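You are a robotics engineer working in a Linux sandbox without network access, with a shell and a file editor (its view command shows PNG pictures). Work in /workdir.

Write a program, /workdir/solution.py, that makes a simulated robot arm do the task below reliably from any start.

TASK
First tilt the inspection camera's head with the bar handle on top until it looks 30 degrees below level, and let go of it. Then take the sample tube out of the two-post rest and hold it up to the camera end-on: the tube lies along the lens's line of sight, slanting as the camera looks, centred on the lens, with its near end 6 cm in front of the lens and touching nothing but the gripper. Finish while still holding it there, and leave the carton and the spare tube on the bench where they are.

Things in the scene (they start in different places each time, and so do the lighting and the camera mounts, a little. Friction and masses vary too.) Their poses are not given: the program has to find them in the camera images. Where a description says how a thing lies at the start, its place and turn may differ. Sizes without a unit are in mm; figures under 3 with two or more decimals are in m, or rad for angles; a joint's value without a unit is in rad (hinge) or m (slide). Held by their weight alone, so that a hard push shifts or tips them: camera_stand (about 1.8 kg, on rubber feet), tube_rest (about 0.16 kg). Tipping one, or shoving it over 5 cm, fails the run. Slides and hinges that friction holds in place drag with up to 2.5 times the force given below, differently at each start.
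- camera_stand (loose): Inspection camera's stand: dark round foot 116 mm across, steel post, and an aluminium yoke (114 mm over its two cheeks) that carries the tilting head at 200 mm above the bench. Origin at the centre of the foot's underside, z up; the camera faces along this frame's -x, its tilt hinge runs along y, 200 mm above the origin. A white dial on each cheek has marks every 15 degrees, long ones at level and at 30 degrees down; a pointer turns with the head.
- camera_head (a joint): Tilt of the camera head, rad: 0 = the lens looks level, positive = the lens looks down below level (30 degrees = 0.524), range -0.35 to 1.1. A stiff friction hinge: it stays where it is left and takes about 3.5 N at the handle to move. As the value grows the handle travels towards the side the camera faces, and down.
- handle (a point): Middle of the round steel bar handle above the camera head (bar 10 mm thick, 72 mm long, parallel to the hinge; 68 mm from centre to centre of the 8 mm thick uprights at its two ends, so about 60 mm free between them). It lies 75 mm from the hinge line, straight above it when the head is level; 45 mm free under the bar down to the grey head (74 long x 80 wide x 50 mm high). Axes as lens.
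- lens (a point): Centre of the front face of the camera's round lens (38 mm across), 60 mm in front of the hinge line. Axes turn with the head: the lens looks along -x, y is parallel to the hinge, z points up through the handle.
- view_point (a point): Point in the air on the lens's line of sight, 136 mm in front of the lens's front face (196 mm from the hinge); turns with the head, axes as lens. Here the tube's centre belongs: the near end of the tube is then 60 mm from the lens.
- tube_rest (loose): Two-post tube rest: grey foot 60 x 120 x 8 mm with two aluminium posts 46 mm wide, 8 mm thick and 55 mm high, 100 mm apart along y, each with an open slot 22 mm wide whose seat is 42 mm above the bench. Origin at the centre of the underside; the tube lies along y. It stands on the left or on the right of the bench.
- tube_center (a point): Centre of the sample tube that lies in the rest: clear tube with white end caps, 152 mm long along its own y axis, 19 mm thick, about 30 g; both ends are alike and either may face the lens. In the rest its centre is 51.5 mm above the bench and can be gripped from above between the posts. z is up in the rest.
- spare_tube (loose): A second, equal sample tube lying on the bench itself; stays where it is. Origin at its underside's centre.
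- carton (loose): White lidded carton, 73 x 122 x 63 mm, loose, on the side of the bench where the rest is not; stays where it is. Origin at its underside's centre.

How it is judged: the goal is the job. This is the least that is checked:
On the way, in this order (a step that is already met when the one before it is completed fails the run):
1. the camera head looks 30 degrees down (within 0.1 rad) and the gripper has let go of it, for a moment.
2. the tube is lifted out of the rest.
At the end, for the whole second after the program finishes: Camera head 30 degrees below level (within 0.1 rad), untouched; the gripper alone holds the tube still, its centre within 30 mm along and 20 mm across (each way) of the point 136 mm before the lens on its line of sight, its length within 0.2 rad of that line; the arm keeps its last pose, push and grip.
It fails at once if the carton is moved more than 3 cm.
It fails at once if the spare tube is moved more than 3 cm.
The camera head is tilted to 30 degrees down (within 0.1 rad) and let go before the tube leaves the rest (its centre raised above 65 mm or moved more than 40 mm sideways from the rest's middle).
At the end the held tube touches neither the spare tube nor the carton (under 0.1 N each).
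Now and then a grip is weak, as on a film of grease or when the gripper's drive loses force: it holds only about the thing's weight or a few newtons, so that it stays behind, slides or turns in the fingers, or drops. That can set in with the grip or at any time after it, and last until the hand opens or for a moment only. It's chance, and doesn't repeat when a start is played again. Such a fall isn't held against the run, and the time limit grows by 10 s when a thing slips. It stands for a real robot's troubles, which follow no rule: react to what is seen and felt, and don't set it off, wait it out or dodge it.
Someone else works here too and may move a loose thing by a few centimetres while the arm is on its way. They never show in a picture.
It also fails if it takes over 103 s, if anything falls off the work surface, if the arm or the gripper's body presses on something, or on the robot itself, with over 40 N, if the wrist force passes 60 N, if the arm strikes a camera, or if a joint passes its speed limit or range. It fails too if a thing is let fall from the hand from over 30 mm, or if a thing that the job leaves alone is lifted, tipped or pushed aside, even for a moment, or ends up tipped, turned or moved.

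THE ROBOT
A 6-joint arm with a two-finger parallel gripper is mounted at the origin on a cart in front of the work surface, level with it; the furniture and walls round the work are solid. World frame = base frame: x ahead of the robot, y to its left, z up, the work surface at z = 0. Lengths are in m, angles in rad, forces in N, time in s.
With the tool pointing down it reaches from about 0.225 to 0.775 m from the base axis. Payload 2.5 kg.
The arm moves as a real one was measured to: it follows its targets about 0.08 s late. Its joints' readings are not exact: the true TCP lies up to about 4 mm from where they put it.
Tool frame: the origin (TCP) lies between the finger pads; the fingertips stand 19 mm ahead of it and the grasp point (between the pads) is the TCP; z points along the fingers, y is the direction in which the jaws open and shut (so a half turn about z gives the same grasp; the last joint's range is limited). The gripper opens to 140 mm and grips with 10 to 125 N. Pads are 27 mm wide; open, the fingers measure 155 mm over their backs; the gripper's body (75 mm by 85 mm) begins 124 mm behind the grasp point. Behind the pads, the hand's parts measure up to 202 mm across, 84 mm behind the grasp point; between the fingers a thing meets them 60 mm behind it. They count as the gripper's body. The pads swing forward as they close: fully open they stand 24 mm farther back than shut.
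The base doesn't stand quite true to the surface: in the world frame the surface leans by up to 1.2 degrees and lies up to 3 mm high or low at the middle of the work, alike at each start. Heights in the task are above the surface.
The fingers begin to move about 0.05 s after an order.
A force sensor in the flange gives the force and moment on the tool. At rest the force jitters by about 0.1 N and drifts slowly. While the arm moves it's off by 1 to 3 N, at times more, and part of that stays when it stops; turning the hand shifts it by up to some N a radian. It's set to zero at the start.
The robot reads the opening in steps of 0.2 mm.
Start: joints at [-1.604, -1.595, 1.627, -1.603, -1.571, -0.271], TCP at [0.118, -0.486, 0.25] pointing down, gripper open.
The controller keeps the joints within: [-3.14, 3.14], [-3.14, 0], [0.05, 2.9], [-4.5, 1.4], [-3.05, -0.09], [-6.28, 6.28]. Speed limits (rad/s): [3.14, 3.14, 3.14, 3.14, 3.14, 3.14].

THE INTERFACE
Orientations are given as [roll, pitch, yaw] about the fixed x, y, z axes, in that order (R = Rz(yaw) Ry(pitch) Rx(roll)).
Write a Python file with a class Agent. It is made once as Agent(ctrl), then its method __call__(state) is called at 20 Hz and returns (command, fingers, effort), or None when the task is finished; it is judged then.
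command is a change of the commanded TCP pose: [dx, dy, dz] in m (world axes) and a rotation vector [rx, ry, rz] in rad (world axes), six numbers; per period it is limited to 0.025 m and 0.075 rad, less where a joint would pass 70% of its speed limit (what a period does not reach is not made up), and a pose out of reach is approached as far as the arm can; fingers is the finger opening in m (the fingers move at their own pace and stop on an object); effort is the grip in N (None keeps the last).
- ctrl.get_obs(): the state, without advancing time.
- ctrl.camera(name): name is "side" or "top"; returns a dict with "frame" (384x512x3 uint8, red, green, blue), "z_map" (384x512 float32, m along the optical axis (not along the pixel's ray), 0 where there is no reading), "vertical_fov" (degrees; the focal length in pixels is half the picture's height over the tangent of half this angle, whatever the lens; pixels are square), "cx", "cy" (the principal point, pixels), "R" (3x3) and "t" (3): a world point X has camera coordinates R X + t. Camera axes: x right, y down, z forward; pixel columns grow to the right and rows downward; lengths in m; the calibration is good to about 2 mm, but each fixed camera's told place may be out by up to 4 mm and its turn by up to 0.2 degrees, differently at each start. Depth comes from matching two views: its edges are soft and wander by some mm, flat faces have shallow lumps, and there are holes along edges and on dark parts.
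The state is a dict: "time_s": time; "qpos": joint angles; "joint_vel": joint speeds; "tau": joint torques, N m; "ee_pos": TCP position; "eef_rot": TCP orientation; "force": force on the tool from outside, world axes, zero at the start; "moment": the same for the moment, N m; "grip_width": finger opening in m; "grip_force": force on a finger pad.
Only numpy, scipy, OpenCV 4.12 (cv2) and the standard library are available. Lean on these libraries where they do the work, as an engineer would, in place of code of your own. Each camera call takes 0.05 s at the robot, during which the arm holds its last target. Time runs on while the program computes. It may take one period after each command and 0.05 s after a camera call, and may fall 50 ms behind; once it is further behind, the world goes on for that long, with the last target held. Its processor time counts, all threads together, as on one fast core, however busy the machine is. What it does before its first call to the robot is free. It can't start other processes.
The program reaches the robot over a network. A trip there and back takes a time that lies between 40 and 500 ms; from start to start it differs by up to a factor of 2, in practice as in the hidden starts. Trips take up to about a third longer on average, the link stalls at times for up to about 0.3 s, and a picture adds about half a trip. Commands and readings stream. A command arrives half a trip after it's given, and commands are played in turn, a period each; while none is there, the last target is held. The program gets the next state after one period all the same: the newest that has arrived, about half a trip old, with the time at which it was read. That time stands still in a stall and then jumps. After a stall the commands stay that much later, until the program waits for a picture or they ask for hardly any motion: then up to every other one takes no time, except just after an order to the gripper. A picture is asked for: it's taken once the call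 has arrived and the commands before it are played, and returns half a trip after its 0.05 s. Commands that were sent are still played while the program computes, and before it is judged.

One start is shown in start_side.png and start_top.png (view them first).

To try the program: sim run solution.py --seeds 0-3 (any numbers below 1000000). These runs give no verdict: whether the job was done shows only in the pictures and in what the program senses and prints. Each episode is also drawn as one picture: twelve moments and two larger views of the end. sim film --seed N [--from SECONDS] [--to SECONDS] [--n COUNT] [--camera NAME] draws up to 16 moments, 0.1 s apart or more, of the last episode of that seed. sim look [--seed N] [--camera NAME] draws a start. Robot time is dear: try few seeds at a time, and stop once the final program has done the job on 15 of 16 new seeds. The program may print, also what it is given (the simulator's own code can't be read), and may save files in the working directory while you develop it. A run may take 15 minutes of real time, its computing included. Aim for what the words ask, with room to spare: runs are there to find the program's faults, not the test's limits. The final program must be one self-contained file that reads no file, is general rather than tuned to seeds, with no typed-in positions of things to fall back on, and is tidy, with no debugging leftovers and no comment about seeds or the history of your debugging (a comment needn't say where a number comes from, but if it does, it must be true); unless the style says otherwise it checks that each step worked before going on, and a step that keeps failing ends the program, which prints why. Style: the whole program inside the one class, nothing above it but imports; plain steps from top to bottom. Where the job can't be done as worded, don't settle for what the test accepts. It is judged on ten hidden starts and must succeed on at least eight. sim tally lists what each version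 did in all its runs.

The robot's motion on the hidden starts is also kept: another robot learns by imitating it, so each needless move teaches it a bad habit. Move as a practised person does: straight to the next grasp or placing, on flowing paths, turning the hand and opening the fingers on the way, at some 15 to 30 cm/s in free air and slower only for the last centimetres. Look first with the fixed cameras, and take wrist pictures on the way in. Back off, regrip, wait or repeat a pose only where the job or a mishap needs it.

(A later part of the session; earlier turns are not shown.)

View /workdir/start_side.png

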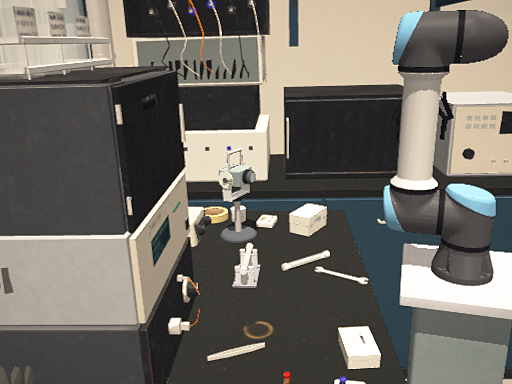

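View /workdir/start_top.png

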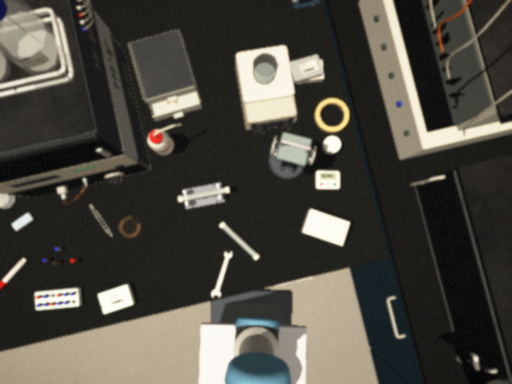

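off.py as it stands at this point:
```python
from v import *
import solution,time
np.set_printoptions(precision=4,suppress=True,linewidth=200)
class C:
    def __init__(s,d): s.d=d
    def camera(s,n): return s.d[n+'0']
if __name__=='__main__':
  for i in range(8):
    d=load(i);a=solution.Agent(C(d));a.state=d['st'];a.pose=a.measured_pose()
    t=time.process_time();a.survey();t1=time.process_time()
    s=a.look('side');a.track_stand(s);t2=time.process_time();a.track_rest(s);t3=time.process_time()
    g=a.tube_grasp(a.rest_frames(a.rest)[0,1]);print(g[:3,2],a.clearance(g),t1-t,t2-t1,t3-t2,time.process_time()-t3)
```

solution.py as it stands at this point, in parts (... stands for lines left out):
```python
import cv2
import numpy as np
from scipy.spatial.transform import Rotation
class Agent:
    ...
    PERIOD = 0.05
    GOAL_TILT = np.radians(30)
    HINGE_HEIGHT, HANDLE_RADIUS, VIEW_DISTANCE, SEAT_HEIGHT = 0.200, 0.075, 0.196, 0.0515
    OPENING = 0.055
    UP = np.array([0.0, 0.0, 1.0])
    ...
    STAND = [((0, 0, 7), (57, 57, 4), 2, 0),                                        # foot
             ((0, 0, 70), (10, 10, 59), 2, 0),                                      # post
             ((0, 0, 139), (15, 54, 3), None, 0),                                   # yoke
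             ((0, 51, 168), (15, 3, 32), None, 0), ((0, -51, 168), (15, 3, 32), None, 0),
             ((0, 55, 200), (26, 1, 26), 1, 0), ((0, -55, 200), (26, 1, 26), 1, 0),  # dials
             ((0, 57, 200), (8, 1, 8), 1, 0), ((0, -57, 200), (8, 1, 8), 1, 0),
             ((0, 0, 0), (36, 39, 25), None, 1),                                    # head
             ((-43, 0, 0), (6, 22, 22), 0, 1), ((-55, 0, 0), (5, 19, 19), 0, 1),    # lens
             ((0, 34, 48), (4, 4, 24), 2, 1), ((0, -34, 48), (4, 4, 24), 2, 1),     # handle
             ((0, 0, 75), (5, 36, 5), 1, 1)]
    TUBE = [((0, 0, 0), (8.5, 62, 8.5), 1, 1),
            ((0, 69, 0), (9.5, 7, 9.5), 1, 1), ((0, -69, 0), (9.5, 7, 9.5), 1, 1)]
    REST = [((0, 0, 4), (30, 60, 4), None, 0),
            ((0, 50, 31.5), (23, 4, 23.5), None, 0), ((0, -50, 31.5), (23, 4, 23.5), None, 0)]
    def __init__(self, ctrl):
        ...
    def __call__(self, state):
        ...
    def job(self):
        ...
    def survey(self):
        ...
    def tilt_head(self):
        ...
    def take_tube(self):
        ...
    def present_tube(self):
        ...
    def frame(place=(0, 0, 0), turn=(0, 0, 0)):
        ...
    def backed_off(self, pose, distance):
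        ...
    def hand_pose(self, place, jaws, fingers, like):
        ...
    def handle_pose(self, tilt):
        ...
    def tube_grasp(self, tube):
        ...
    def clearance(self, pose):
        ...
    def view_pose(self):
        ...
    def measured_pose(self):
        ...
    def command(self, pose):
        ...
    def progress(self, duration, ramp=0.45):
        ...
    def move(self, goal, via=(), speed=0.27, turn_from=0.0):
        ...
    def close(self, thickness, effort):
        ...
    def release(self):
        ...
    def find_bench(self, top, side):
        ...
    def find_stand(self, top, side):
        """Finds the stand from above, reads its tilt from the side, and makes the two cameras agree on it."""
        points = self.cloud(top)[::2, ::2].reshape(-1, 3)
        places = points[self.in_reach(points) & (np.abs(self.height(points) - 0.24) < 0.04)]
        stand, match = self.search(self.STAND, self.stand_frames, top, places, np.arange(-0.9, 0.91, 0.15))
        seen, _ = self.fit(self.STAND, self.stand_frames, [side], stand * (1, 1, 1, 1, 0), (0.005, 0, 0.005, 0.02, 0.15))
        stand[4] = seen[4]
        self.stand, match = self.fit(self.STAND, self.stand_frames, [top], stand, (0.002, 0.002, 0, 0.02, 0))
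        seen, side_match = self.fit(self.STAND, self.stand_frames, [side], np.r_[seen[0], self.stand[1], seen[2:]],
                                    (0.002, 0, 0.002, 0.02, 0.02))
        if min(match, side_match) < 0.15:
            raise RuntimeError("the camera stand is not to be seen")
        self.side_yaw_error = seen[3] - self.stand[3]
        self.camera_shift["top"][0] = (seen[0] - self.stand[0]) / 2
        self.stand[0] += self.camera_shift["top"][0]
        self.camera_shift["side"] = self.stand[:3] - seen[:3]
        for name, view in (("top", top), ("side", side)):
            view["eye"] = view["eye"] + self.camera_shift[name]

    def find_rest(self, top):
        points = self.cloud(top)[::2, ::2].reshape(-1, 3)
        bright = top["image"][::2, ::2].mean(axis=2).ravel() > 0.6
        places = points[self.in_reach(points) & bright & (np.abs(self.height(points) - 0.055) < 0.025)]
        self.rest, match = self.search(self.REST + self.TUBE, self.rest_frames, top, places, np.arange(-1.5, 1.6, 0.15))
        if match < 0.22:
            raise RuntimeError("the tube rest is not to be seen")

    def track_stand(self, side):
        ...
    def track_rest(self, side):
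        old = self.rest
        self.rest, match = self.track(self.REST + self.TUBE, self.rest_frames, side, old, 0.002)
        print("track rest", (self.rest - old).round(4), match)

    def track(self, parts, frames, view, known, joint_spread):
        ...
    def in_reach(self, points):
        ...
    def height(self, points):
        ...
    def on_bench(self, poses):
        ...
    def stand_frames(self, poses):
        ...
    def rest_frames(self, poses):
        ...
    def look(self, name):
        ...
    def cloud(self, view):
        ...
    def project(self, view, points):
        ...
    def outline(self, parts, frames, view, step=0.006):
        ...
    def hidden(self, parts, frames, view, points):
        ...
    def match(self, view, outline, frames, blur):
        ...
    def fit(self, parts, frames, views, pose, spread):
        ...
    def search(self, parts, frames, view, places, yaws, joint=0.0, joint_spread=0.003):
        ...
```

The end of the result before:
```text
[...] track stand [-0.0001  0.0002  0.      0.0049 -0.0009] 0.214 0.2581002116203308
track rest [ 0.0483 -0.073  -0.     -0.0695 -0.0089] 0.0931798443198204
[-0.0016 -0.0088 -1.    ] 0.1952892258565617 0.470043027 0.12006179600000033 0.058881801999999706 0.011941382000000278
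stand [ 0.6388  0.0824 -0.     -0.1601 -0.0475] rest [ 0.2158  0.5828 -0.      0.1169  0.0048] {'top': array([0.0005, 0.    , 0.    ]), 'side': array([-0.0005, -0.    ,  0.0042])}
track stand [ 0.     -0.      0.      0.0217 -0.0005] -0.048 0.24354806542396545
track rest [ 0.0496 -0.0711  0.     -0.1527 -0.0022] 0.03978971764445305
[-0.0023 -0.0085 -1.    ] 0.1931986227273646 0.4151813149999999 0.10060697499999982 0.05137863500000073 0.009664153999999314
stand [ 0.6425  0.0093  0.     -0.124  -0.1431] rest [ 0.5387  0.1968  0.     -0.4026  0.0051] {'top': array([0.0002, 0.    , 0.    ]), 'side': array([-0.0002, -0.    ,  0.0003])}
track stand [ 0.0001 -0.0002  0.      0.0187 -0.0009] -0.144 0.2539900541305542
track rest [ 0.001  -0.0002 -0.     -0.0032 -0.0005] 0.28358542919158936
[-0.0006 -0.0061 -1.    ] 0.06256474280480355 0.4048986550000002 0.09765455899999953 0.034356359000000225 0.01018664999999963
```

```bash
cd /workdir; python3 - <<'E'
s=open('solution.py').read()
s=s.replace('''        points = self.cloud(top)[::2, ::2].reshape(-1, 3)
        bright = top["image"][::2, ::2].mean(axis=2).ravel() > 0.6
        places = points[self.in_reach(points) & bright & (np.abs(self.height(points) - 0.055) < 0.025)]
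''','''        """The tube in its rest is a narrow, bright ridge a few centimetres above the bench."""
        points = self.cloud(top)
        height = self.height(points)
        filled = np.where(np.isnan(height), 0.06, height).astype(np.float32)
        ridge = cv2.morphologyEx(filled, cv2.MORPH_TOPHAT, cv2.getStructuringElement(cv2.MORPH_ELLIPSE, (13, 13)))
        places = points[self.in_reach(points) & (top["image"].mean(axis=2) > 0.6) & (ridge > 0.028) & (height < 0.085)]
''')
s=s.replace("side, old, 0.002)","side, old, 0)")
open('solution.py','w').write(s)
E
OMP_NUM_THREADS=1 OPENBLAS_NUM_THREADS=1 python3 off.py | grep rest; cat solution.py wrap.txt > dbg.py; sim run dbg.py --seeds 0-1
```

```text
stand [ 0.6405 -0.0531 -0.     -0.2855  0.1298] rest [ 0.538   0.3161 -0.      0.2178 -0.0065] {'top': array([-0.0022,  0.    ,  0.    ]), 'side': array([0.0022, 0.    , 0.008 ])}
track rest [ 0.0023 -0.0039  0.     -0.005   0.    ] 0.35025742650032043
stand [ 0.622   0.0404  0.     -0.2444  0.0622] rest [ 0.5    -0.1537 -0.     -0.1516  0.0017] {'top': array([0.0017, 0.    , 0.    ]), 'side': array([-0.0017, -0.    ,  0.0097])}
track rest [ 0.0009 -0.004   0.     -0.0132 -0.    ] 0.3630588948726654
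stand [ 0.6577 -0.0482 -0.      0.0549 -0.1363] rest [0.4466 0.3288 0.     0.0093 0.0081] {'top': array([0.0003, 0.    , 0.    ]), 'side': array([-0.0003,  0.    , -0.001 ])}
track rest [-0.0008  0.0041 -0.     -0.0046  0.    ] 0.3304053843021393
stand [ 0.6322  0.0888 -0.      0.2978  0.0147] rest [ 0.4724 -0.2172  0.     -0.0494  0.0002] {'top': array([-0.0011,  0.    ,  0.    ]), 'side': array([ 0.0011, -0.    ,  0.0001])}
track rest [ 0.003  -0.0047 -0.     -0.0088  0.    ] 0.3519775867462158
stand [ 0.6095 -0.0376  0.     -0.2553  0.0602] rest [ 0.4471  0.2951 -0.      0.8151 -0.0015] {'top': array([0.0025, 0.    , 0.    ]), 'side': array([-0.0025,  0.    ,  0.0045])}
track rest [ 0.0008 -0.0037  0.      0.0021 -0.    ] 0.29696378111839294
stand [ 0.6196  0.0091  0.     -0.0668  0.2148] rest [ 0.3885 -0.288   0.      0.4448  0.003 ] {'top': array([-0.0007,  0.    ,  0.    ]), 'side': array([ 0.0007, -0.    ,  0.0057])}
track rest [-0.0006 -0.0042 -0.      0.0075 -0.    ] 0.33595988154411316
stand [ 0.6388  0.0824 -0.     -0.1601 -0.0475] rest [ 0.4522 -0.1539  0.      0.6408  0.0008] {'top': array([0.0005, 0.    , 0.    ]), 'side': array([-0.0005, -0.    ,  0.0042])}
track rest [ 0.001  -0.0092 -0.      0.0102  0.    ] 0.2798612713813782
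stand [ 0.6425  0.0093  0.     -0.124  -0.1431] rest [ 0.5388  0.1968  0.     -0.4021  0.005 ] {'top': array([0.0002, 0.    , 0.    ]), 'side': array([-0.0002, -0.    ,  0.0003])}
track rest [ 0.001  -0.0003 -0.     -0.0019  0.    ] 0.28505608439445496
seed 0: ran (20.26 s, 0.69 s of it while the program computed)
  peaks (forces smoothed over 0.04 s; joint_speed as a share of its limit): {'wrist_N': 6.05, 'joint_speed': 0.52}
  printed:
    log 0
    stand [ 0.6406 -0.0529  0.     -0.2845  0.1268] rest [ 0.538   0.3161  0.      0.2172 -0.0064] {'top': array([-0.00228517,  0.        ,  0.        ]), 'side': array([ 2.28516821e-03, -2.59090527e-11,  7.96668305e-03])}
    track stand [ 0.0001 -0.0004 -0.      0.0098 -0.0049] 0.122 0.28449803590774536
    handle 0.006670000000000001
    track stand [-0.0001 -0.0002  0.      0.     -0.0752] 0.448 0.2707468271255493
    track rest [ 0.0021 -0.0036 -0.     -0.0059  0.    ] 0.3514614999294281
    tube 0.022080000000000002
    track stand [ 0.0002 -0.0001 -0.      0.0043  0.0012] 0.45 0.2662922739982605
seed 1: ran (19.78 s, 0.66 s of it while the program computed)
  peaks (forces smoothed over 0.04 s; joint_speed as a share of its limit): {'wrist_N': 4.85, 'joint_speed': 0.45}
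  printed:
    log 1
    stand [0.633  0.0865 0.     0.2749 0.0151] rest [ 4.724e-01 -2.172e-01 -0.000e+00 -4.940e-02  3.000e-04] {'top': array([-0.00107544,  0.        ,  0.        ]), 'side': array([1.07544269e-03, 4.19238255e-12, 1.06407963e-03])}
    track stand [ 0.0006 -0.0011  0.      0.0095 -0.0093] 0.006 0.2933933436870575
    handle 0.00621
    track stand [-0.0003  0.0002 -0.     -0.0088 -0.0674] 0.456 0.29485538601875305
    track rest [ 0.0033 -0.0061  0.     -0.0094  0.    ] 0.354534775018692
    tube 0.01702
    track stand [-0.      0.0001 -0.      0.0018  0.0056] 0.462 0.29068857431411743
seed 0 drawn, picture: /workdir/pics/film_10_0.png
seed 1 drawn, picture: /workdir/pics/film_10_1.png
2 run
```

View /workdir/pics/film_10_0.png

```bash
cd /workdir; cat > lg.py <<'E'
import pickle,sys,numpy as np,cv2
np.set_printoptions(precision=1,suppress=True,linewidth=200)
def rd(n):
    f=open(f'log/{n}.pk','rb');o=[]
    try:
        while 1:o.append(pickle.load(f))
    except EOFError:return o
if __name__=='__main__':
    a,b=map(float,sys.argv[2:4])
    for e in rd(sys.argv[1]):
        if e[0]=='cam': print('CAM',e[1],e[3]['time_s'],(e[3]['ee_pos']-e[4][:3,3])*1e3);continue
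        s=e[1]
        if a<=s['time_s']<=b: print('%.2f'%s['time_s'],s['ee_pos']*1e3,'cmd',e[2][:3,3]*1e3,'F',s['force'],'M',s['moment']*10,'w %.1f %.0f gf %.1f'%(s['grip_width']*1e3,e[3]*1e3,s['grip_force']))
E
python3 lg.py 0 6 18
```

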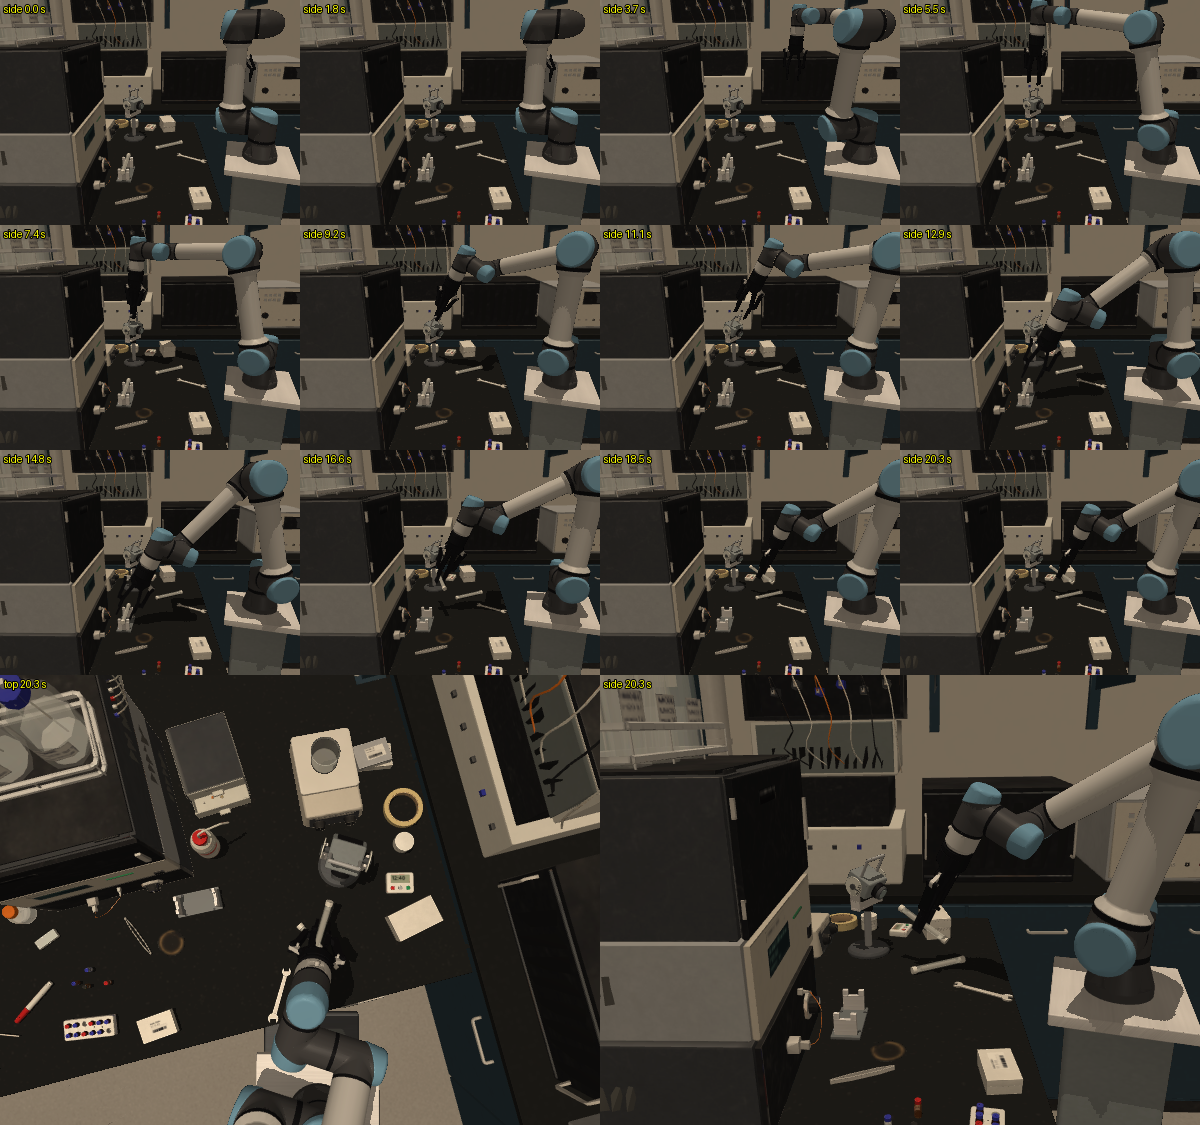

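```text
CAM top 0.525 [0. 0. 0.]
CAM side 1.2917 [0. 0. 0.]
CAM side 5.5667 [ 0.  0. -0.]
6.04 [627.4 -46.7 321.4] cmd [630.7 -48.2 296.7] F [ 3.9 -1.8  0.2] M [ 0.1  0.8 -0.1] w 55.0 55 gf 0.0
6.09 [627.4 -46.7 321.4] cmd [631.3 -48.4 292.2] F [ 3.9 -1.9  0.2] M [-0.   0.8  0. ] w 55.0 55 gf 0.0
6.19 [627.4 -46.7 321.4] cmd [631.8 -48.6 287.7] F [ 3.8 -1.8 -0. ] M [ 0.1  0.9 -0. ] w 55.0 55 gf 0.0
6.24 [627.4 -46.7 321.3] cmd [632.3 -48.8 283.5] F [ 3.5 -1.5  0.1] M [ 0.1  0.9 -0. ] w 55.0 55 gf 0.0
6.28 [627.4 -46.7 321.2] cmd [632.7 -48.9 279.8] F [ 3.8 -1.7  0.2] M [0.1 0.9 0. ] w 55.0 55 gf 0.0
6.28 [627.4 -46.7 321.2] cmd [633.  -49.1 276.7] F [ 3.8 -1.7  0.2] M [0.1 0.9 0. ] w 55.0 55 gf 0.0
6.31 [627.4 -46.7 321.1] cmd [633.3 -49.1 274.5] F [ 3.6 -1.7 -0.1] M [0.1 0.9 0.1] w 55.0 55 gf 0.0
6.36 [627.5 -46.7 321. ] cmd [633.4 -49.2 273. ] F [ 3.8 -1.7  0.3] M [0.1 0.8 0.1] w 55.0 55 gf 0.0
6.41 [627.6 -46.8 320.4] cmd [633.5 -49.2 272.2] F [ 3.8 -1.7  0.6] M [0.  0.9 0. ] w 55.0 55 gf 0.0
6.54 [628.4 -47.2 315.2] cmd [633.6 -49.2 271.9] F [ 3.1 -2.1  0.9] M [ 0.1  0.9 -0. ] w 55.0 55 gf 0.0
6.62 [629.1 -47.5 310.1] cmd [633.6 -49.2 271.9] F [ 3.4 -1.1  0.8] M [0.1 0.9 0. ] w 55.0 55 gf 0.0
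6.67 [629.6 -47.7 306. ] cmd [633.6 -49.2 271.9] F [ 4.4 -1.5  0.5] M [ 0.2  0.9 -0. ] w 55.0 0 gf 0.0
6.72 [630.2 -48.  301.5] cmd [633.6 -49.2 271.9] F [ 4.  -1.9  0.8] M [0.1 0.9 0.1] w 55.0 0 gf 0.0
6.73 [630.3 -48.  300. ] cmd [633.6 -49.2 271.9] F [ 3.7 -2.1  0.6] M [ 0.   0.9 -0. ] w 55.0 0 gf 0.0
6.74 [630.4 -48.1 299.3] cmd [633.6 -49.2 271.9] F [ 3.3 -1.6  0.7] M [ 0.1  1.  -0. ] w 55.0 0 gf 0.0
6.79 [631.  -48.3 294.7] cmd [633.6 -49.2 271.9] F [ 3.2 -2.   0.3] M [ 0.1  1.  -0.1] w 55.0 0 gf 0.0
6.84 [631.5 -48.5 290.2] cmd [633.6 -49.2 271.9] F [ 3.9 -1.8  0.3] M [ 0.1  0.9 -0.1] w 55.0 0 gf 0.0
6.97 [632.6 -48.9 280.1] cmd [633.6 -49.2 271.9] F [ 3.3 -2.   0.2] M [-0.1  0.9 -0.1] w 55.0 0 gf 0.0
7.02 [632.9 -49.  277.1] cmd [633.6 -49.2 271.9] F [ 3.5 -1.9 -0.2] M [-0.   0.9 -0. ] w 55.0 0 gf 0.0
7.06 [633.1 -49.1 275.1] cmd [633.6 -49.2 271.9] F [ 3.4 -1.7  0.1] M [ 0.1  1.  -0. ] w 55.0 0 gf 0.0
7.11 [633.3 -49.2 273.4] cmd [633.6 -49.2 271.9] F [ 3.2 -1.1  0.3] M [ 0.1  0.9 -0. ] w 55.0 0 gf 0.0
7.16 [633.5 -49.2 272.4] cmd [633.6 -49.2 271.9] F [ 3.7 -1.   0.9] M [0.1 0.9 0. ] w 55.0 0 gf 0.0
7.19 [633.5 -49.2 272. ] cmd [633.6 -49.2 271.9] F [ 3.8 -1.2  0.7] M [ 0.1  0.9 -0. ] w 55.0 0 gf 0.0
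7.22 [633.5 -49.2 271.9] cmd [633.6 -49.2 271.9] F [ 3.6 -1.2  0.2] M [0.1 0.8 0.1] w 52.7 0 gf 0.0
7.27 [633.5 -49.2 271.8] cmd [633.6 -49.2 271.9] F [ 3.4 -1.1  0.3] M [0.1 0.8 0.2] w 40.9 0 gf 0.0
7.32 [633.6 -49.2 271.8] cmd [633.6 -49.2 271.9] F [ 3.8 -1.4  0.4] M [0.1 0.9 0.1] w 28.5 0 gf 0.0
7.39 [633.4 -49.2 271.8] cmd [633.6 -49.2 271.9] F [ 1.  -0.6  1.3] M [ 1.1  3.8 -0.4] w 9.9 0 gf 2.4
7.44 [633.4 -49.2 272. ] cmd [633.6 -49.2 271.9] F [-0.2 -1.4  2.7] M [ 0.5 12.4 -0.9] w 6.7 0 gf 59.5
7.49 [633.4 -49.2 272. ] cmd [633.6 -49.2 271.9] F [ 0.4 -1.2  3.1] M [ 1.6 11.5 -0.9] w 6.7 0 gf 59.5
7.55 [633.4 -49.2 272. ] cmd [633.6 -49.2 271.9] F [ 0.4 -1.2  3.2] M [ 1.4 11.4 -0.9] w 6.7 0 gf 59.5
7.60 [633.4 -49.2 272. ] cmd [633.6 -49.2 271.9] F [ 0.4 -1.3  3.1] M [ 1.6 11.3 -0.8] w 6.7 0 gf 59.5
7.65 [633.4 -49.2 272. ] cmd [633.4 -49.2 271.8] F [ 0.5 -1.3  3.1] M [ 1.5 11.3 -0.8] w 6.7 0 gf 59.5
7.72 [633.4 -49.2 272. ] cmd [633.1 -49.1 271.8] F [ 0.3 -1.4  3. ] M [ 1.5 11.4 -0.9] w 6.7 0 gf 59.5
7.78 [633.4 -49.2 272. ] cmd [632.5 -49.  271.7] F [ 0.5 -1.2  3. ] M [ 1.5 11.4 -0.9] w 6.7 0 gf 59.5
7.81 [633.4 -49.2 272. ] cmd [631.6 -48.7 271.6] F [ 0.6 -1.4  2.8] M [ 1.6 11.3 -0.8] w 6.7 0 gf 59.5
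7.83 [633.4 -49.2 272. ] cmd [630.4 -48.4 271.4] F [ 0.5 -1.2  2.9] M [ 1.5 11.4 -0.9] w 6.7 0 gf 59.5
7.88 [633.4 -49.2 272. ] cmd [629.  -48.  271.1] F [ 0.6 -1.   2.6] M [ 1.5 11.5 -0.9] w 6.7 0 gf 59.5
7.92 [633.4 -49.2 272. ] cmd [627.3 -47.5 270.8] F [ 0.5 -1.2  3.1] M [ 1.5 11.4 -0.8] w 6.7 0 gf 59.5
8.00 [633.4 -49.2 272. ] cmd [625.5 -47.  270.4] F [ 0.6 -1.   3. ] M [ 1.6 11.4 -0.9] w 6.7 0 gf 59.5
8.05 [633.4 -49.2 272. ] cmd [623.8 -46.5 269.9] F [ 0.6 -1.   2.8] M [ 1.6 11.3 -0.9] w 6.7 0 gf 59.5
8.10 [633.4 -49.2 272. ] cmd [622.  -46.  269.4] F [ 0.8 -0.9  3.1] M [ 1.6 11.3 -0.9] w 6.7 0 gf 59.5
8.13 [633.4 -49.2 272. ] cmd [620.3 -45.5 268.9] F [ 0.7 -1.3  2.6] M [ 1.6 11.3 -0.9] w 6.7 0 gf 59.5
8.18 [633.4 -49.2 272. ] cmd [618.6 -45.1 268.3] F [ 0.6 -1.3  3.3] M [ 1.6 11.7 -0.9] w 6.7 0 gf 59.6
8.23 [633.3 -49.2 272. ] cmd [616.9 -44.6 267.7] F [ 0.7 -1.2  3.8] M [ 1.6 11.6 -0.9] w 6.7 0 gf 59.6
8.30 [633.  -49.1 271.9] cmd [615.2 -44.1 267. ] F [ 1.  -1.4  3.1] M [ 1.7 11.7 -1. ] w 6.7 0 gf 59.5
8.35 [632.5 -49.  271.8] cmd [613.5 -43.6 266.3] F [ 0.2 -2.1  3.7] M [ 1.6 12.3 -1. ] w 6.7 0 gf 59.5
8.40 [631.7 -48.8 271.6] cmd [611.9 -43.2 265.5] F [ 0.1 -1.6  3.5] M [ 1.3 13.5 -1. ] w 6.7 0 gf 59.5
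8.42 [631.3 -48.7 271.5] cmd [610.3 -42.8 264.8] F [ 0.  -1.7  3.3] M [ 0.6 13.6 -1.2] w 6.7 0 gf 59.5
8.43 [631.  -48.7 271.5] cmd [609.  -42.4 264.1] F [ 0.  -2.6  3.2] M [-0.4 13.4 -1.4] w 6.7 0 gf 59.5
8.48 [629.7 -48.4 271.3] cmd [607.9 -42.1 263.5] F [ 4.5 -4.4  3. ] M [-6.1  2.1 -2. ] w 6.7 0 gf 59.4
8.53 [628.6 -48.1 271.2] cmd [607.1 -41.9 263. ] F [ 6.3 -2.1  4.5] M [-2.9 -3.8 -1. ] w 6.7 0 gf 59.6
8.67 [625.1 -47.  270.9] cmd [606.6 -41.7 262.7] F [ 5.9 -3.3  5.4] M [-2.2 -3.  -0.8] w 6.7 0 gf 59.6
8.72 [623.6 -46.6 270.5] cmd [606.3 -41.6 262.6] F [ 6.3 -2.9  7.2] M [-2.1 -3.8 -0.8] w 6.7 0 gf 59.6
8.77 [621.8 -46.1 270. ] cmd [606.2 -41.6 262.5] F [ 6.9 -2.6  6.1] M [-2.1 -3.6 -0.8] w 6.7 0 gf 59.6
8.82 [620.1 -45.6 269.5] cmd [606.2 -41.6 262.5] F [ 5.4 -1.9  5.8] M [-2.  -3.3 -0.8] w 6.7 0 gf 59.6
8.87 [618.4 -45.1 268.9] cmd [606.2 -41.6 262.5] F [ 5.3 -2.4  6.1] M [-2.1 -3.3 -0.9] w 6.7 55 gf 59.6
8.89 [617.5 -44.8 268.6] cmd [606.2 -41.6 262.5] F [ 5.3 -2.9  6.6] M [-2.  -3.1 -1. ] w 6.7 55 gf 59.6
8.94 [615.8 -44.4 267.9] cmd [606.2 -41.6 262.5] F [ 4.7 -3.2  6.6] M [-2.3 -2.9 -1.3] w 6.7 55 gf 59.6
8.99 [614.1 -43.9 267.2] cmd [606.2 -41.6 262.5] F [ 5.3 -3.3  7.8] M [-2.4 -3.  -1.3] w 6.7 55 gf 59.6
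9.07 [611.7 -43.2 266.1] cmd [606.2 -41.6 262.5] F [ 4.4 -3.4  7.1] M [-2.6 -2.3 -1.6] w 6.7 55 gf 59.6
9.12 [610.2 -42.8 265.4] cmd [606.2 -41.6 262.5] F [ 4.5 -3.2  7.2] M [-2.5 -2.1 -1.6] w 6.7 55 gf 59.6
CAM side 10.0083 [ 0. -0. -0.]
9.17 [608.9 -42.5 264.7] cmd [606.2 -41.6 262.6] F [ 5.1 -2.5  7. ] M [-2.6 -2.  -1.8] w 6.7 55 gf 59.6
10.18 [606.2 -41.6 262.5] cmd [605.7 -41.5 263.3] F [ 4.2 -2.   1.6] M [ 2.   7.8 -0.1] w 55.0 55 gf 0.0
10.22 [606.2 -41.6 262.5] cmd [604.6 -41.  265.4] F [ 4.  -1.7  1.7] M [ 1.9  7.7 -0. ] w 55.0 55 gf 0.0
10.26 [606.2 -41.6 262.5] cmd [602.4 -40.1 269. ] F [ 3.9 -1.8  1.6] M [ 1.9  7.8 -0.2] w 55.0 55 gf 0.0
10.31 [606.2 -41.6 262.5] cmd [598.9 -38.  274.2] F [ 4.  -2.1  1.4] M [ 1.9  7.6 -0.1] w 55.0 55 gf 0.0
10.36 [606.2 -41.6 262.5] cmd [594.  -34.  280.4] F [ 4.1 -2.1  1.7] M [ 1.9  7.7 -0.1] w 55.0 55 gf 0.0
10.41 [606.2 -41.6 262.5] cmd [587.9 -27.5 286.6] F [ 3.9 -1.9  1.6] M [ 1.8  7.7 -0.1] w 55.0 55 gf 0.0
10.47 [606.2 -41.6 262.5] cmd [581.1 -18.6 291.7] F [ 4.2 -1.7  1.8] M [ 1.9  7.8 -0.1] w 55.0 55 gf 0.0
10.52 [606.2 -41.6 262.5] cmd [574.3  -7.9 295. ] F [ 4.  -1.8  1.5] M [ 1.9  7.7 -0.1] w 55.0 55 gf 0.0
10.57 [606.2 -41.6 262.5] cmd [567.9   3.6 296.5] F [ 3.8 -1.9  1.6] M [ 1.9  7.7 -0.1] w 55.0 55 gf 0.0
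10.62 [606.2 -41.6 262.5] cmd [562.   15.4 296.7] F [ 4.  -1.9  1.7] M [ 1.9  7.7 -0.2] w 55.0 55 gf 0.0
10.68 [606.1 -41.6 262.5] cmd [556.5  27.4 295.8] F [ 4.2 -1.9  1.6] M [ 1.9  7.8 -0.1] w 55.0 55 gf 0.0
10.72 [605.9 -41.5 262.9] cmd [551.4  39.5 294. ] F [ 4.2 -2.2  1.5] M [ 1.8  7.6 -0.2] w 55.0 55 gf 0.0
10.78 [605.1 -41.2 264. ] cmd [546.5  51.5 291.6] F [ 3.8 -2.2  1.2] M [ 1.8  7.8 -0.2] w 55.0 55 gf 0.0
10.82 [603.6 -40.6 266.4] cmd [542.   63.6 288.6] F [ 4.1 -3.1  0.8] M [ 1.5  7.5 -0.4] w 55.0 55 gf 0.0
10.87 [601.5 -39.5 269.6] cmd [537.8  75.6 285. ] F [ 3.5 -2.7  0.9] M [ 1.4  7.5 -0.4] w 55.0 55 gf 0.0
10.87 [601.5 -39.5 269.6] cmd [533.8  87.6 281.1] F [ 3.5 -2.7  0.9] M [ 1.4  7.5 -0.4] w 55.0 55 gf 0.0
10.89 [599.9 -38.5 272. ] cmd [530.   99.5 276.7] F [ 5.  -3.   0.8] M [ 1.1  7.5 -0.5] w 55.0 55 gf 0.0
10.94 [595.6 -35.2 277.7] cmd [526.4 111.3 271.9] F [ 4.8 -3.5  0.5] M [ 0.6  7.4 -0.8] w 55.0 55 gf 0.0
10.99 [590.1 -29.6 283.8] cmd [523.  123.  266.8] F [ 4.1 -3.   1.3] M [ 0.4  7.  -0.9] w 55.0 55 gf 0.0
11.10 [576.1 -10.1 293.8] cmd [519.9 134.7 261.4] F [ 3.4 -3.6  1.8] M [ 1.1  7.5 -0.5] w 55.0 55 gf 0.0
11.15 [569.7   1.  296. ] cmd [516.9 146.2 255.7] F [ 2.4 -1.7  1.5] M [ 1.4  7.6 -0.4] w 55.0 55 gf 0.0
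11.22 [560.8  18.7 296.4] cmd [514.1 157.7 249.7] F [ 3.1 -1.2  2.3] M [ 1.3  7.9 -0.3] w 55.0 55 gf 0.0
11.28 [555.4  30.7 295.4] cmd [511.5 169.  243.4] F [ 1.8 -1.5  2.5] M [ 1.4  8.2 -0.3] w 55.0 55 gf 0.0
11.32 [550.3  42.8 293.4] cmd [509.2 180.2 236.9] F [ 1.1 -2.2  1.6] M [ 1.3  8.3 -0.3] w 55.0 55 gf 0.0
11.38 [545.6  54.9 290.8] cmd [507.  191.3 230. ] F [ 2.8 -2.2  2. ] M [ 1.2  7.8 -0.2] w 55.0 55 gf 0.0
11.43 [541.1  66.9 287.7] cmd [505.1 202.3 222.8] F [ 3.  -2.9 -0.4] M [ 1.1  8.1 -0.2] w 55.0 55 gf 0.0
11.47 [537.   78.6 284.1] cmd [503.4 213.1 215.4] F [ 1.8  2.1 -1.8] M [ 5.3 10.3  2.1] w 55.0 55 gf 0.0
11.51 [534.7  85.1 281.9] cmd [501.9 223.7 207.6] F [ 2.9 -1.5  0.5] M [ 0.3  7.9 -0.4] w 55.0 55 gf 0.0
11.56 [531.5  95.4 278.3] cmd [500.7 234.  199.5] F [ 1.8 -1.8  2.4] M [ 0.1  7.6 -0.5] w 55.0 55 gf 0.0
11.61 [528.  106.7 273.8] cmd [499.8 244.2 191. ] F [ 1.4 -1.6  2.1] M [ 0.4  7.9 -0.1] w 55.0 55 gf 0.0
11.63 [526.3 112.5 271.5] cmd [499.3 254.  182.2] F [ 1.5 -0.2  2.9] M [2.6 8.9 1. ] w 55.0 55 gf 0.0
11.68 [523.2 123.1 266.7] cmd [499.2 263.5 173. ] F [ 2.5 -2.4  3.4] M [-0.1  7.6 -0.5] w 55.0 55 gf 0.0
11.73 [520.3 134.1 261.7] cmd [499.5 272.5 163.3] F [ 3.3 -2.3  2.4] M [-0.2  7.8 -0.3] w 55.0 55 gf 0.0
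11.78 [517.3 145.5 256.1] cmd [500.4 280.9 153.1] F [ 2.9 -1.7  1.9] M [ 0.2  7.7 -0. ] w 55.0 55 gf 0.0
11.83 [514.9 154.3 251.3] cmd [501.9 288.5 142.5] F [ 1.  -1.6  0.8] M [-0.5  8.6 -0.4] w 55.0 55 gf 0.0
11.88 [513.2 162.3 247.3] cmd [504.  294.7 132.1] F [ 1.6 -2.9  2.1] M [-1.6  6.8 -1. ] w 55.0 55 gf 0.0
11.93 [511.1 172.4 241.6] cmd [506.6 299.3 122.6] F [ 3.2 -1.9  2.2] M [-0.7  7.7 -0.3] w 55.0 55 gf 0.0
11.94 [510.7 174.1 240.6] cmd [509.2 302.2 114.6] F [ 2.6 -1.2  1.7] M [-0.7  7.8 -0.4] w 55.0 55 gf 0.0
11.99 [508.5 185.1 234. ] cmd [511.5 303.7 108.6] F [ 1.5 -0.4  1.5] M [-0.4  8.1 -0.1] w 55.0 55 gf 0.0
12.04 [506.4 196.1 227. ] cmd [513.1 304.4 104.7] F [ 0.6 -0.5  1.3] M [-0.4  8.  -0. ] w 55.0 55 gf 0.0
12.09 [504.6 206.9 219.7] cmd [514.1 304.7 102.5] F [ 1.8 -0.   1.5] M [-0.8  7.8 -0.1] w 55.0 55 gf 0.0
12.20 [501.5 229.9 202.8] cmd [514.5 304.8 101.7] F [ 0.7 -0.8  3.2] M [-0.9  7.8  0.1] w 55.0 55 gf 0.0
12.28 [500.  246.8 188.7] cmd [514.5 304.8 101.6] F [0.4 0.2 1.4] M [-1.1  7.9 -0.1] w 55.0 55 gf 0.0
CAM side 13.15 [-0. -0. -0.]
12.33 [499.6 256.5 179.8] cmd [514.5 304.8 101.6] F [0.4 0.6 3. ] M [-1.1  7.8 -0. ] w 55.0 55 gf 0.0
13.26 [514.5 304.8 101.6] cmd [514.7 304.8 101.3] F [ 0.3 -0.3  1.8] M [-1.9  7.6 -0.1] w 55.0 55 gf 0.0
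13.31 [514.5 304.8 101.6] cmd [515.2 304.6 100.4] F [ 0.2 -0.2  1.8] M [-1.9  7.5 -0.2] w 55.0 55 gf 0.0
13.36 [514.5 304.8 101.6] cmd [516.1 304.5  98.9] F [-0.1 -0.1  1.7] M [-1.9  7.5 -0. ] w 55.0 55 gf 0.0
13.41 [514.5 304.8 101.6] cmd [517.5 304.3  96.5] F [ 0.  -0.5  1.7] M [-1.9  7.6 -0.1] w 55.0 55 gf 0.0
13.46 [514.5 304.8 101.6] cmd [519.3 304.1  93.2] F [ 0.  -0.2  1.6] M [-1.9  7.5 -0.1] w 55.0 55 gf 0.0
13.48 [514.5 304.8 101.6] cmd [521.4 304.1  89.2] F [-0.  -0.1  1.7] M [-1.9  7.5 -0.1] w 55.0 55 gf 0.0
13.53 [514.5 304.8 101.6] cmd [523.8 304.1  84.7] F [ 0.2 -0.2  1.7] M [-1.8  7.5 -0.1] w 55.0 55 gf 0.0
13.58 [514.5 304.8 101.6] cmd [526.3 304.2  79.8] F [ 0.1 -0.1  1.9] M [-1.9  7.6 -0.1] w 55.0 55 gf 0.0
13.62 [514.5 304.8 101.6] cmd [528.7 304.5  74.8] F [-0.  -0.4  1.8] M [-2.   7.5 -0.2] w 55.0 55 gf 0.0
13.68 [514.5 304.8 101.6] cmd [531.1 304.7  69.9] F [ 0.  -0.1  1.8] M [-2.   7.5 -0.2] w 55.0 55 gf 0.0
13.72 [514.5 304.8 101.6] cmd [533.5 305.1  64.9] F [-0.3 -0.5  1.8] M [-1.9  7.5 -0.1] w 55.0 55 gf 0.0
13.78 [514.5 304.8 101.6] cmd [535.7 305.4  60.3] F [-0.  -0.2  1.8] M [-1.8  7.6 -0.1] w 55.0 55 gf 0.0
13.85 [514.6 304.8 101.5] cmd [537.6 305.8  56.2] F [-0.1 -0.2  2. ] M [-1.8  7.5 -0. ] w 55.0 55 gf 0.0
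13.90 [514.8 304.8 101.2] cmd [539.2 306.1  52.8] F [-0.6 -0.   2.3] M [-1.7  7.7  0. ] w 55.0 55 gf 0.0
13.96 [515.5 304.7 100.2] cmd [540.4 306.3  50.3] F [-1.4  0.1  2.7] M [-1.6  7.5  0.1] w 55.0 55 gf 0.0
14.01 [515.9 304.5  99.2] cmd [541.1 306.4  48.7] F [-0.6  0.2  1.8] M [-2.   7.9  0. ] w 55.0 55 gf 0.0
14.06 [516.6 304.5  98.1] cmd [541.6 306.5  47.8] F [-0.8  1.1  2.5] M [-1.5  7.8  0.1] w 55.0 55 gf 0.0
14.08 [517.2 304.4  97.2] cmd [541.7 306.6  47.5] F [-0.8  0.5  3.2] M [-1.6  7.6 -0. ] w 55.0 55 gf 0.0
14.13 [518.8 304.3  94.5] cmd [541.7 306.6  47.4] F [-0.6  0.4  2. ] M [-1.7  7.8  0.1] w 55.0 55 gf 0.0
14.18 [520.8 304.2  90.9] cmd [541.7 306.6  47.4] F [-0.5  0.2  2.6] M [-1.9  7.4 -0. ] w 55.0 0 gf 0.0
14.23 [523.  304.2  86.6] cmd [541.7 306.6  47.4] F [-1.   0.2  2. ] M [-1.7  7.6  0. ] w 55.0 0 gf 0.0
14.24 [523.4 304.2  85.8] cmd [541.7 306.6  47.4] F [-0.5 -0.   1.9] M [-1.8  7.5 -0. ] w 55.0 0 gf 0.0
14.29 [525.8 304.3  81. ] cmd [541.7 306.6  47.4] F [-0.   0.5  1.8] M [-1.8  7.8 -0. ] w 55.0 0 gf 0.0
14.34 [528.2 304.5  76. ] cmd [541.7 306.6  47.4] F [-0.2 -0.1  1.7] M [-1.9  7.7 -0.2] w 55.0 0 gf 0.0
14.39 [530.6 304.7  71.1] cmd [541.7 306.6  47.4] F [-0.  -0.5  1.7] M [-1.8  7.7 -0.2] w 55.0 0 gf 0.0
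14.50 [535.5 305.4  60.7] cmd [541.7 306.6  47.4] F [0.1 0.9 2.1] M [-1.7  7.6  0. ] w 55.0 0 gf 0.0
14.55 [537.4 305.7  56.6] cmd [541.7 306.6  47.4] F [-0.1  0.   1. ] M [-1.8  7.7 -0.1] w 55.0 0 gf 0.0
14.57 [538.2 305.8  54.8] cmd [541.7 306.6  47.4] F [ 0.  -0.2  1.2] M [-1.8  7.7 -0. ] w 55.0 0 gf 0.0
14.62 [539.5 306.1  51.8] cmd [541.7 306.6  47.4] F [ 0.  -0.4  0.6] M [-1.9  7.8 -0. ] w 55.0 0 gf 0.0
14.68 [540.5 306.3  49.6] cmd [541.7 306.6  47.4] F [0.4 0.5 0.5] M [-1.7  7.6 -0. ] w 55.0 0 gf 0.0
14.73 [541.2 306.4  48.2] cmd [541.7 306.6  47.4] F [-0.   0.2  1.1] M [-1.7  7.8 -0. ] w 55.0 0 gf 0.0
14.78 [541.5 306.5  47.6] cmd [541.7 306.6  47.4] F [-0.   0.4  1.3] M [-1.6  7.7 -0. ] w 55.0 0 gf 0.0
14.83 [541.7 306.5  47.4] cmd [541.7 306.6  47.4] F [-0.3  0.1  1.2] M [-1.8  7.5 -0. ] w 45.1 0 gf 0.0
14.90 [541.7 306.5  47.3] cmd [541.7 306.6  47.4] F [-2.9 -0.7 -0.8] M [-3.4 15.5 -0. ] w 28.5 0 gf 0.7
14.95 [541.7 306.5  47.3] cmd [541.7 306.6  47.4] F [-0.1  0.1  0.8] M [-1.9  8.2 -0.1] w 22.1 0 gf 40.0
15.00 [541.7 306.5  47.4] cmd [541.7 306.6  47.4] F [-0.1  0.1  1. ] M [-1.9  8.2  0. ] w 22.1 0 gf 40.0
15.05 [541.7 306.5  47.4] cmd [541.7 306.6  47.5] F [0.1 0.1 1.2] M [-2.   8.2 -0. ] w 22.1 0 gf 40.0
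15.10 [541.7 306.6  47.4] cmd [541.7 306.6  48.4] F [0.2 0.4 1.1] M [-1.9  8.1 -0. ] w 22.1 0 gf 40.0
15.15 [541.7 306.5  47.4] cmd [541.7 306.6  50.7] F [-0.4  0.2  1. ] M [-1.8  8.2  0. ] w 22.1 0 gf 40.0
15.21 [541.7 306.6  47.4] cmd [541.7 306.5  54.9] F [-0.1  0.1  0.9] M [-1.9  8.1 -0.1] w 22.1 0 gf 40.0
15.26 [541.7 306.5  47.4] cmd [541.7 306.4  61.2] F [-0.2  0.1  1.1] M [-1.9  8.2  0. ] w 22.1 0 gf 40.0
15.31 [541.7 306.6  47.4] cmd [541.6 305.9  69.8] F [-0.1  0.2  1.1] M [-2.   8.1  0.1] w 22.1 0 gf 40.0
15.36 [541.7 306.6  47.4] cmd [541.3 304.4  80.1] F [-0.   0.   1.1] M [-1.9  8.1  0.1] w 22.1 0 gf 40.0
15.41 [541.7 306.6  47.4] cmd [540.5 301.1  91.5] F [ 0.  -0.   1.3] M [-2.   8.1 -0. ] w 22.1 0 gf 40.0
15.46 [541.7 306.6  47.4] cmd [539.2 295.4 102.7] F [0.1 0.2 1.3] M [-1.8  8.1 -0. ] w 22.1 0 gf 40.0
15.47 [541.7 306.5  47.4] cmd [537.4 287.5 112.5] F [0. 0. 1.] M [-1.9  8.1  0. ] w 22.1 0 gf 40.0
15.52 [541.7 306.6  47.4] cmd [535.3 278.  120.7] F [-0.3 -0.2  1.1] M [-2.   8.2 -0.1] w 22.1 0 gf 40.0
15.57 [541.7 306.6  47.4] cmd [532.9 267.5 127.5] F [-0.   0.2  1.1] M [-1.9  8.2 -0.1] w 22.1 0 gf 40.0
15.62 [541.7 306.6  47.4] cmd [530.4 256.4 133.2] F [ 0.  -0.   1.2] M [-1.9  8.1  0. ] w 22.1 0 gf 40.0
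15.69 [541.6 306.5  47.5] cmd [527.8 244.8 137.9] F [-0.   0.   0.6] M [-1.9  8.3 -0. ] w 22.1 0 gf 40.0
15.74 [541.6 306.5  48.3] cmd [525.1 233.  141.9] F [0.6 0.2 0.6] M [-2.   8.5  0. ] w 22.1 0 gf 40.0
15.79 [541.5 306.5  50.3] cmd [522.4 221.  145.2] F [ 0.4  0.6 -0.5] M [-1.9  8.9  0. ] w 22.1 0 gf 40.0
15.84 [541.5 306.4  54. ] cmd [519.7 208.9 148. ] F [-0.2  0.5 -0.4] M [-2.1  9.  -0.1] w 22.1 0 gf 40.0
15.89 [541.4 306.3  59.8] cmd [516.9 196.7 150.4] F [ 0.4  0.5 -0.8] M [-1.8  9.2  0.3] w 22.1 0 gf 40.0
15.96 [541.3 305.4  70.9] cmd [514.1 184.4 152.3] F [ 0.5  1.2 -0.4] M [-1.1  8.4  0.4] w 22.1 0 gf 40.0
16.01 [540.9 303.5  81.2] cmd [511.3 172.  153.8] F [-0.4  1.5  1.6] M [-0.4  8.   0.7] w 22.1 0 gf 40.0
16.06 [540.2 299.9  92.3] cmd [508.5 159.6 155. ] F [1.2 1.  1. ] M [-0.2  7.8  0.7] w 22.1 0 gf 40.0
16.10 [539.2 295.1 101.5] cmd [505.7 147.2 155.8] F [0.9 1.  1.4] M [-0.6  7.6  0.5] w 22.1 0 gf 40.0
16.15 [537.6 287.5 111.4] cmd [502.9 134.8 156.3] F [0.9 1.  0.4] M [-0.9  7.7  0.4] w 22.1 0 gf 40.0
16.20 [535.5 278.3 119.8] cmd [500.1 122.4 156.5] F [-0.5 -0.   0.7] M [-1.   7.7  0.2] w 22.1 0 gf 40.0
16.26 [532.8 266.2 127.9] cmd [497.3 109.9 156.3] F [-0.3  0.1  0.6] M [-1.2  7.9  0.1] w 22.1 0 gf 40.0
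16.31 [530.3 255.  133.6] cmd [494.5  97.5 155.8] F [-0.9 -0.6  1.3] M [-1.4  8.1  0.1] w 22.1 0 gf 40.0
16.36 [527.7 243.5 138.3] cmd [491.7  85.1 154.9] F [-0.  -0.6  0.1] M [-1.3  8.2  0. ] w 22.1 0 gf 40.0
16.39 [525.9 235.6 141. ] cmd [488.9  72.8 153.6] F [-2.4 -1.   0.9] M [-1.2  8.2 -0. ] w 22.1 0 gf 40.0
16.40 [525.5 233.7 141.6] cmd [486.1  60.4 151.9] F [-2.7 -0.6  1. ] M [-1.2  8.3  0. ] w 22.1 0 gf 40.0
16.49 [520.5 211.5 147.4] cmd [483.3  48.2 149.5] F [-1.8  0.8 -0.2] M [-0.9  8.5  0.2] w 22.1 0 gf 40.0
16.54 [517.7 199.4 149.9] cmd [480.6  36.1 146.5] F [-2.7  1.2 -0.3] M [-0.5  8.2  0.2] w 22.1 0 gf 40.0
16.58 [515.4 189.1 151.6] cmd [478.   24.4 142.5] F [-3.3  0.5 -1. ] M [-0.5  8.7  0.3] w 22.1 0 gf 40.0
16.63 [512.6 176.8 153.3] cmd [475.6  13.8 137.7] F [-2.5  1.1 -1.1] M [-0.1  8.9  0.3] w 22.1 0 gf 40.0
16.68 [509.8 164.5 154.6] cmd [473.6   5.3 132. ] F [-5.   0.7 -0.8] M [-0.1  8.9  0.2] w 22.1 0 gf 40.0
16.76 [505.6 146.  155.9] cmd [472.3  -0.6 125.9] F [-5.  -1.6 -1.6] M [-3.1 10.1 -1.1] w 22.1 0 gf 40.0
16.81 [503.5 136.6 156.3] cmd [471.6  -3.6 120.4] F [-3.7  1.3 -1. ] M [1.7 8.9 0.6] w 22.1 0 gf 40.0
16.85 [501.6 128.3 156.5] cmd [471.4  -4.7 116.4] F [-4.   0.3 -1.1] M [1.8 9.1 0.8] w 22.1 0 gf 40.0
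16.90 [499.  116.7 156.5] cmd [471.3  -4.9 114.1] F [-3.1 -0.  -2.2] M [0.9 9.5 0.1] w 22.1 0 gf 40.0
16.95 [496.2 104.5 156.1] cmd [471.3  -5.  113.3] F [-5.4 -1.8 -2.7] M [0.7 9.9 0. ] w 22.1 0 gf 40.0
17.00 [493.4  92.1 155.4] cmd [471.3  -5.  113.2] F [-5.8 -1.4 -2.4] M [0.9 9.8 0. ] w 22.1 0 gf 40.0
CAM side 17.8917 [-0.   0.  -0.1]
CAM top 18.6917 [-0.  0. -0.]
17.04 [491.1  81.8 154.6] cmd [471.3  -5.  113.2] F [-5.8 -2.2 -1.3] M [ 1.1 10.   0. ] w 22.1 0 gf 40.0
```

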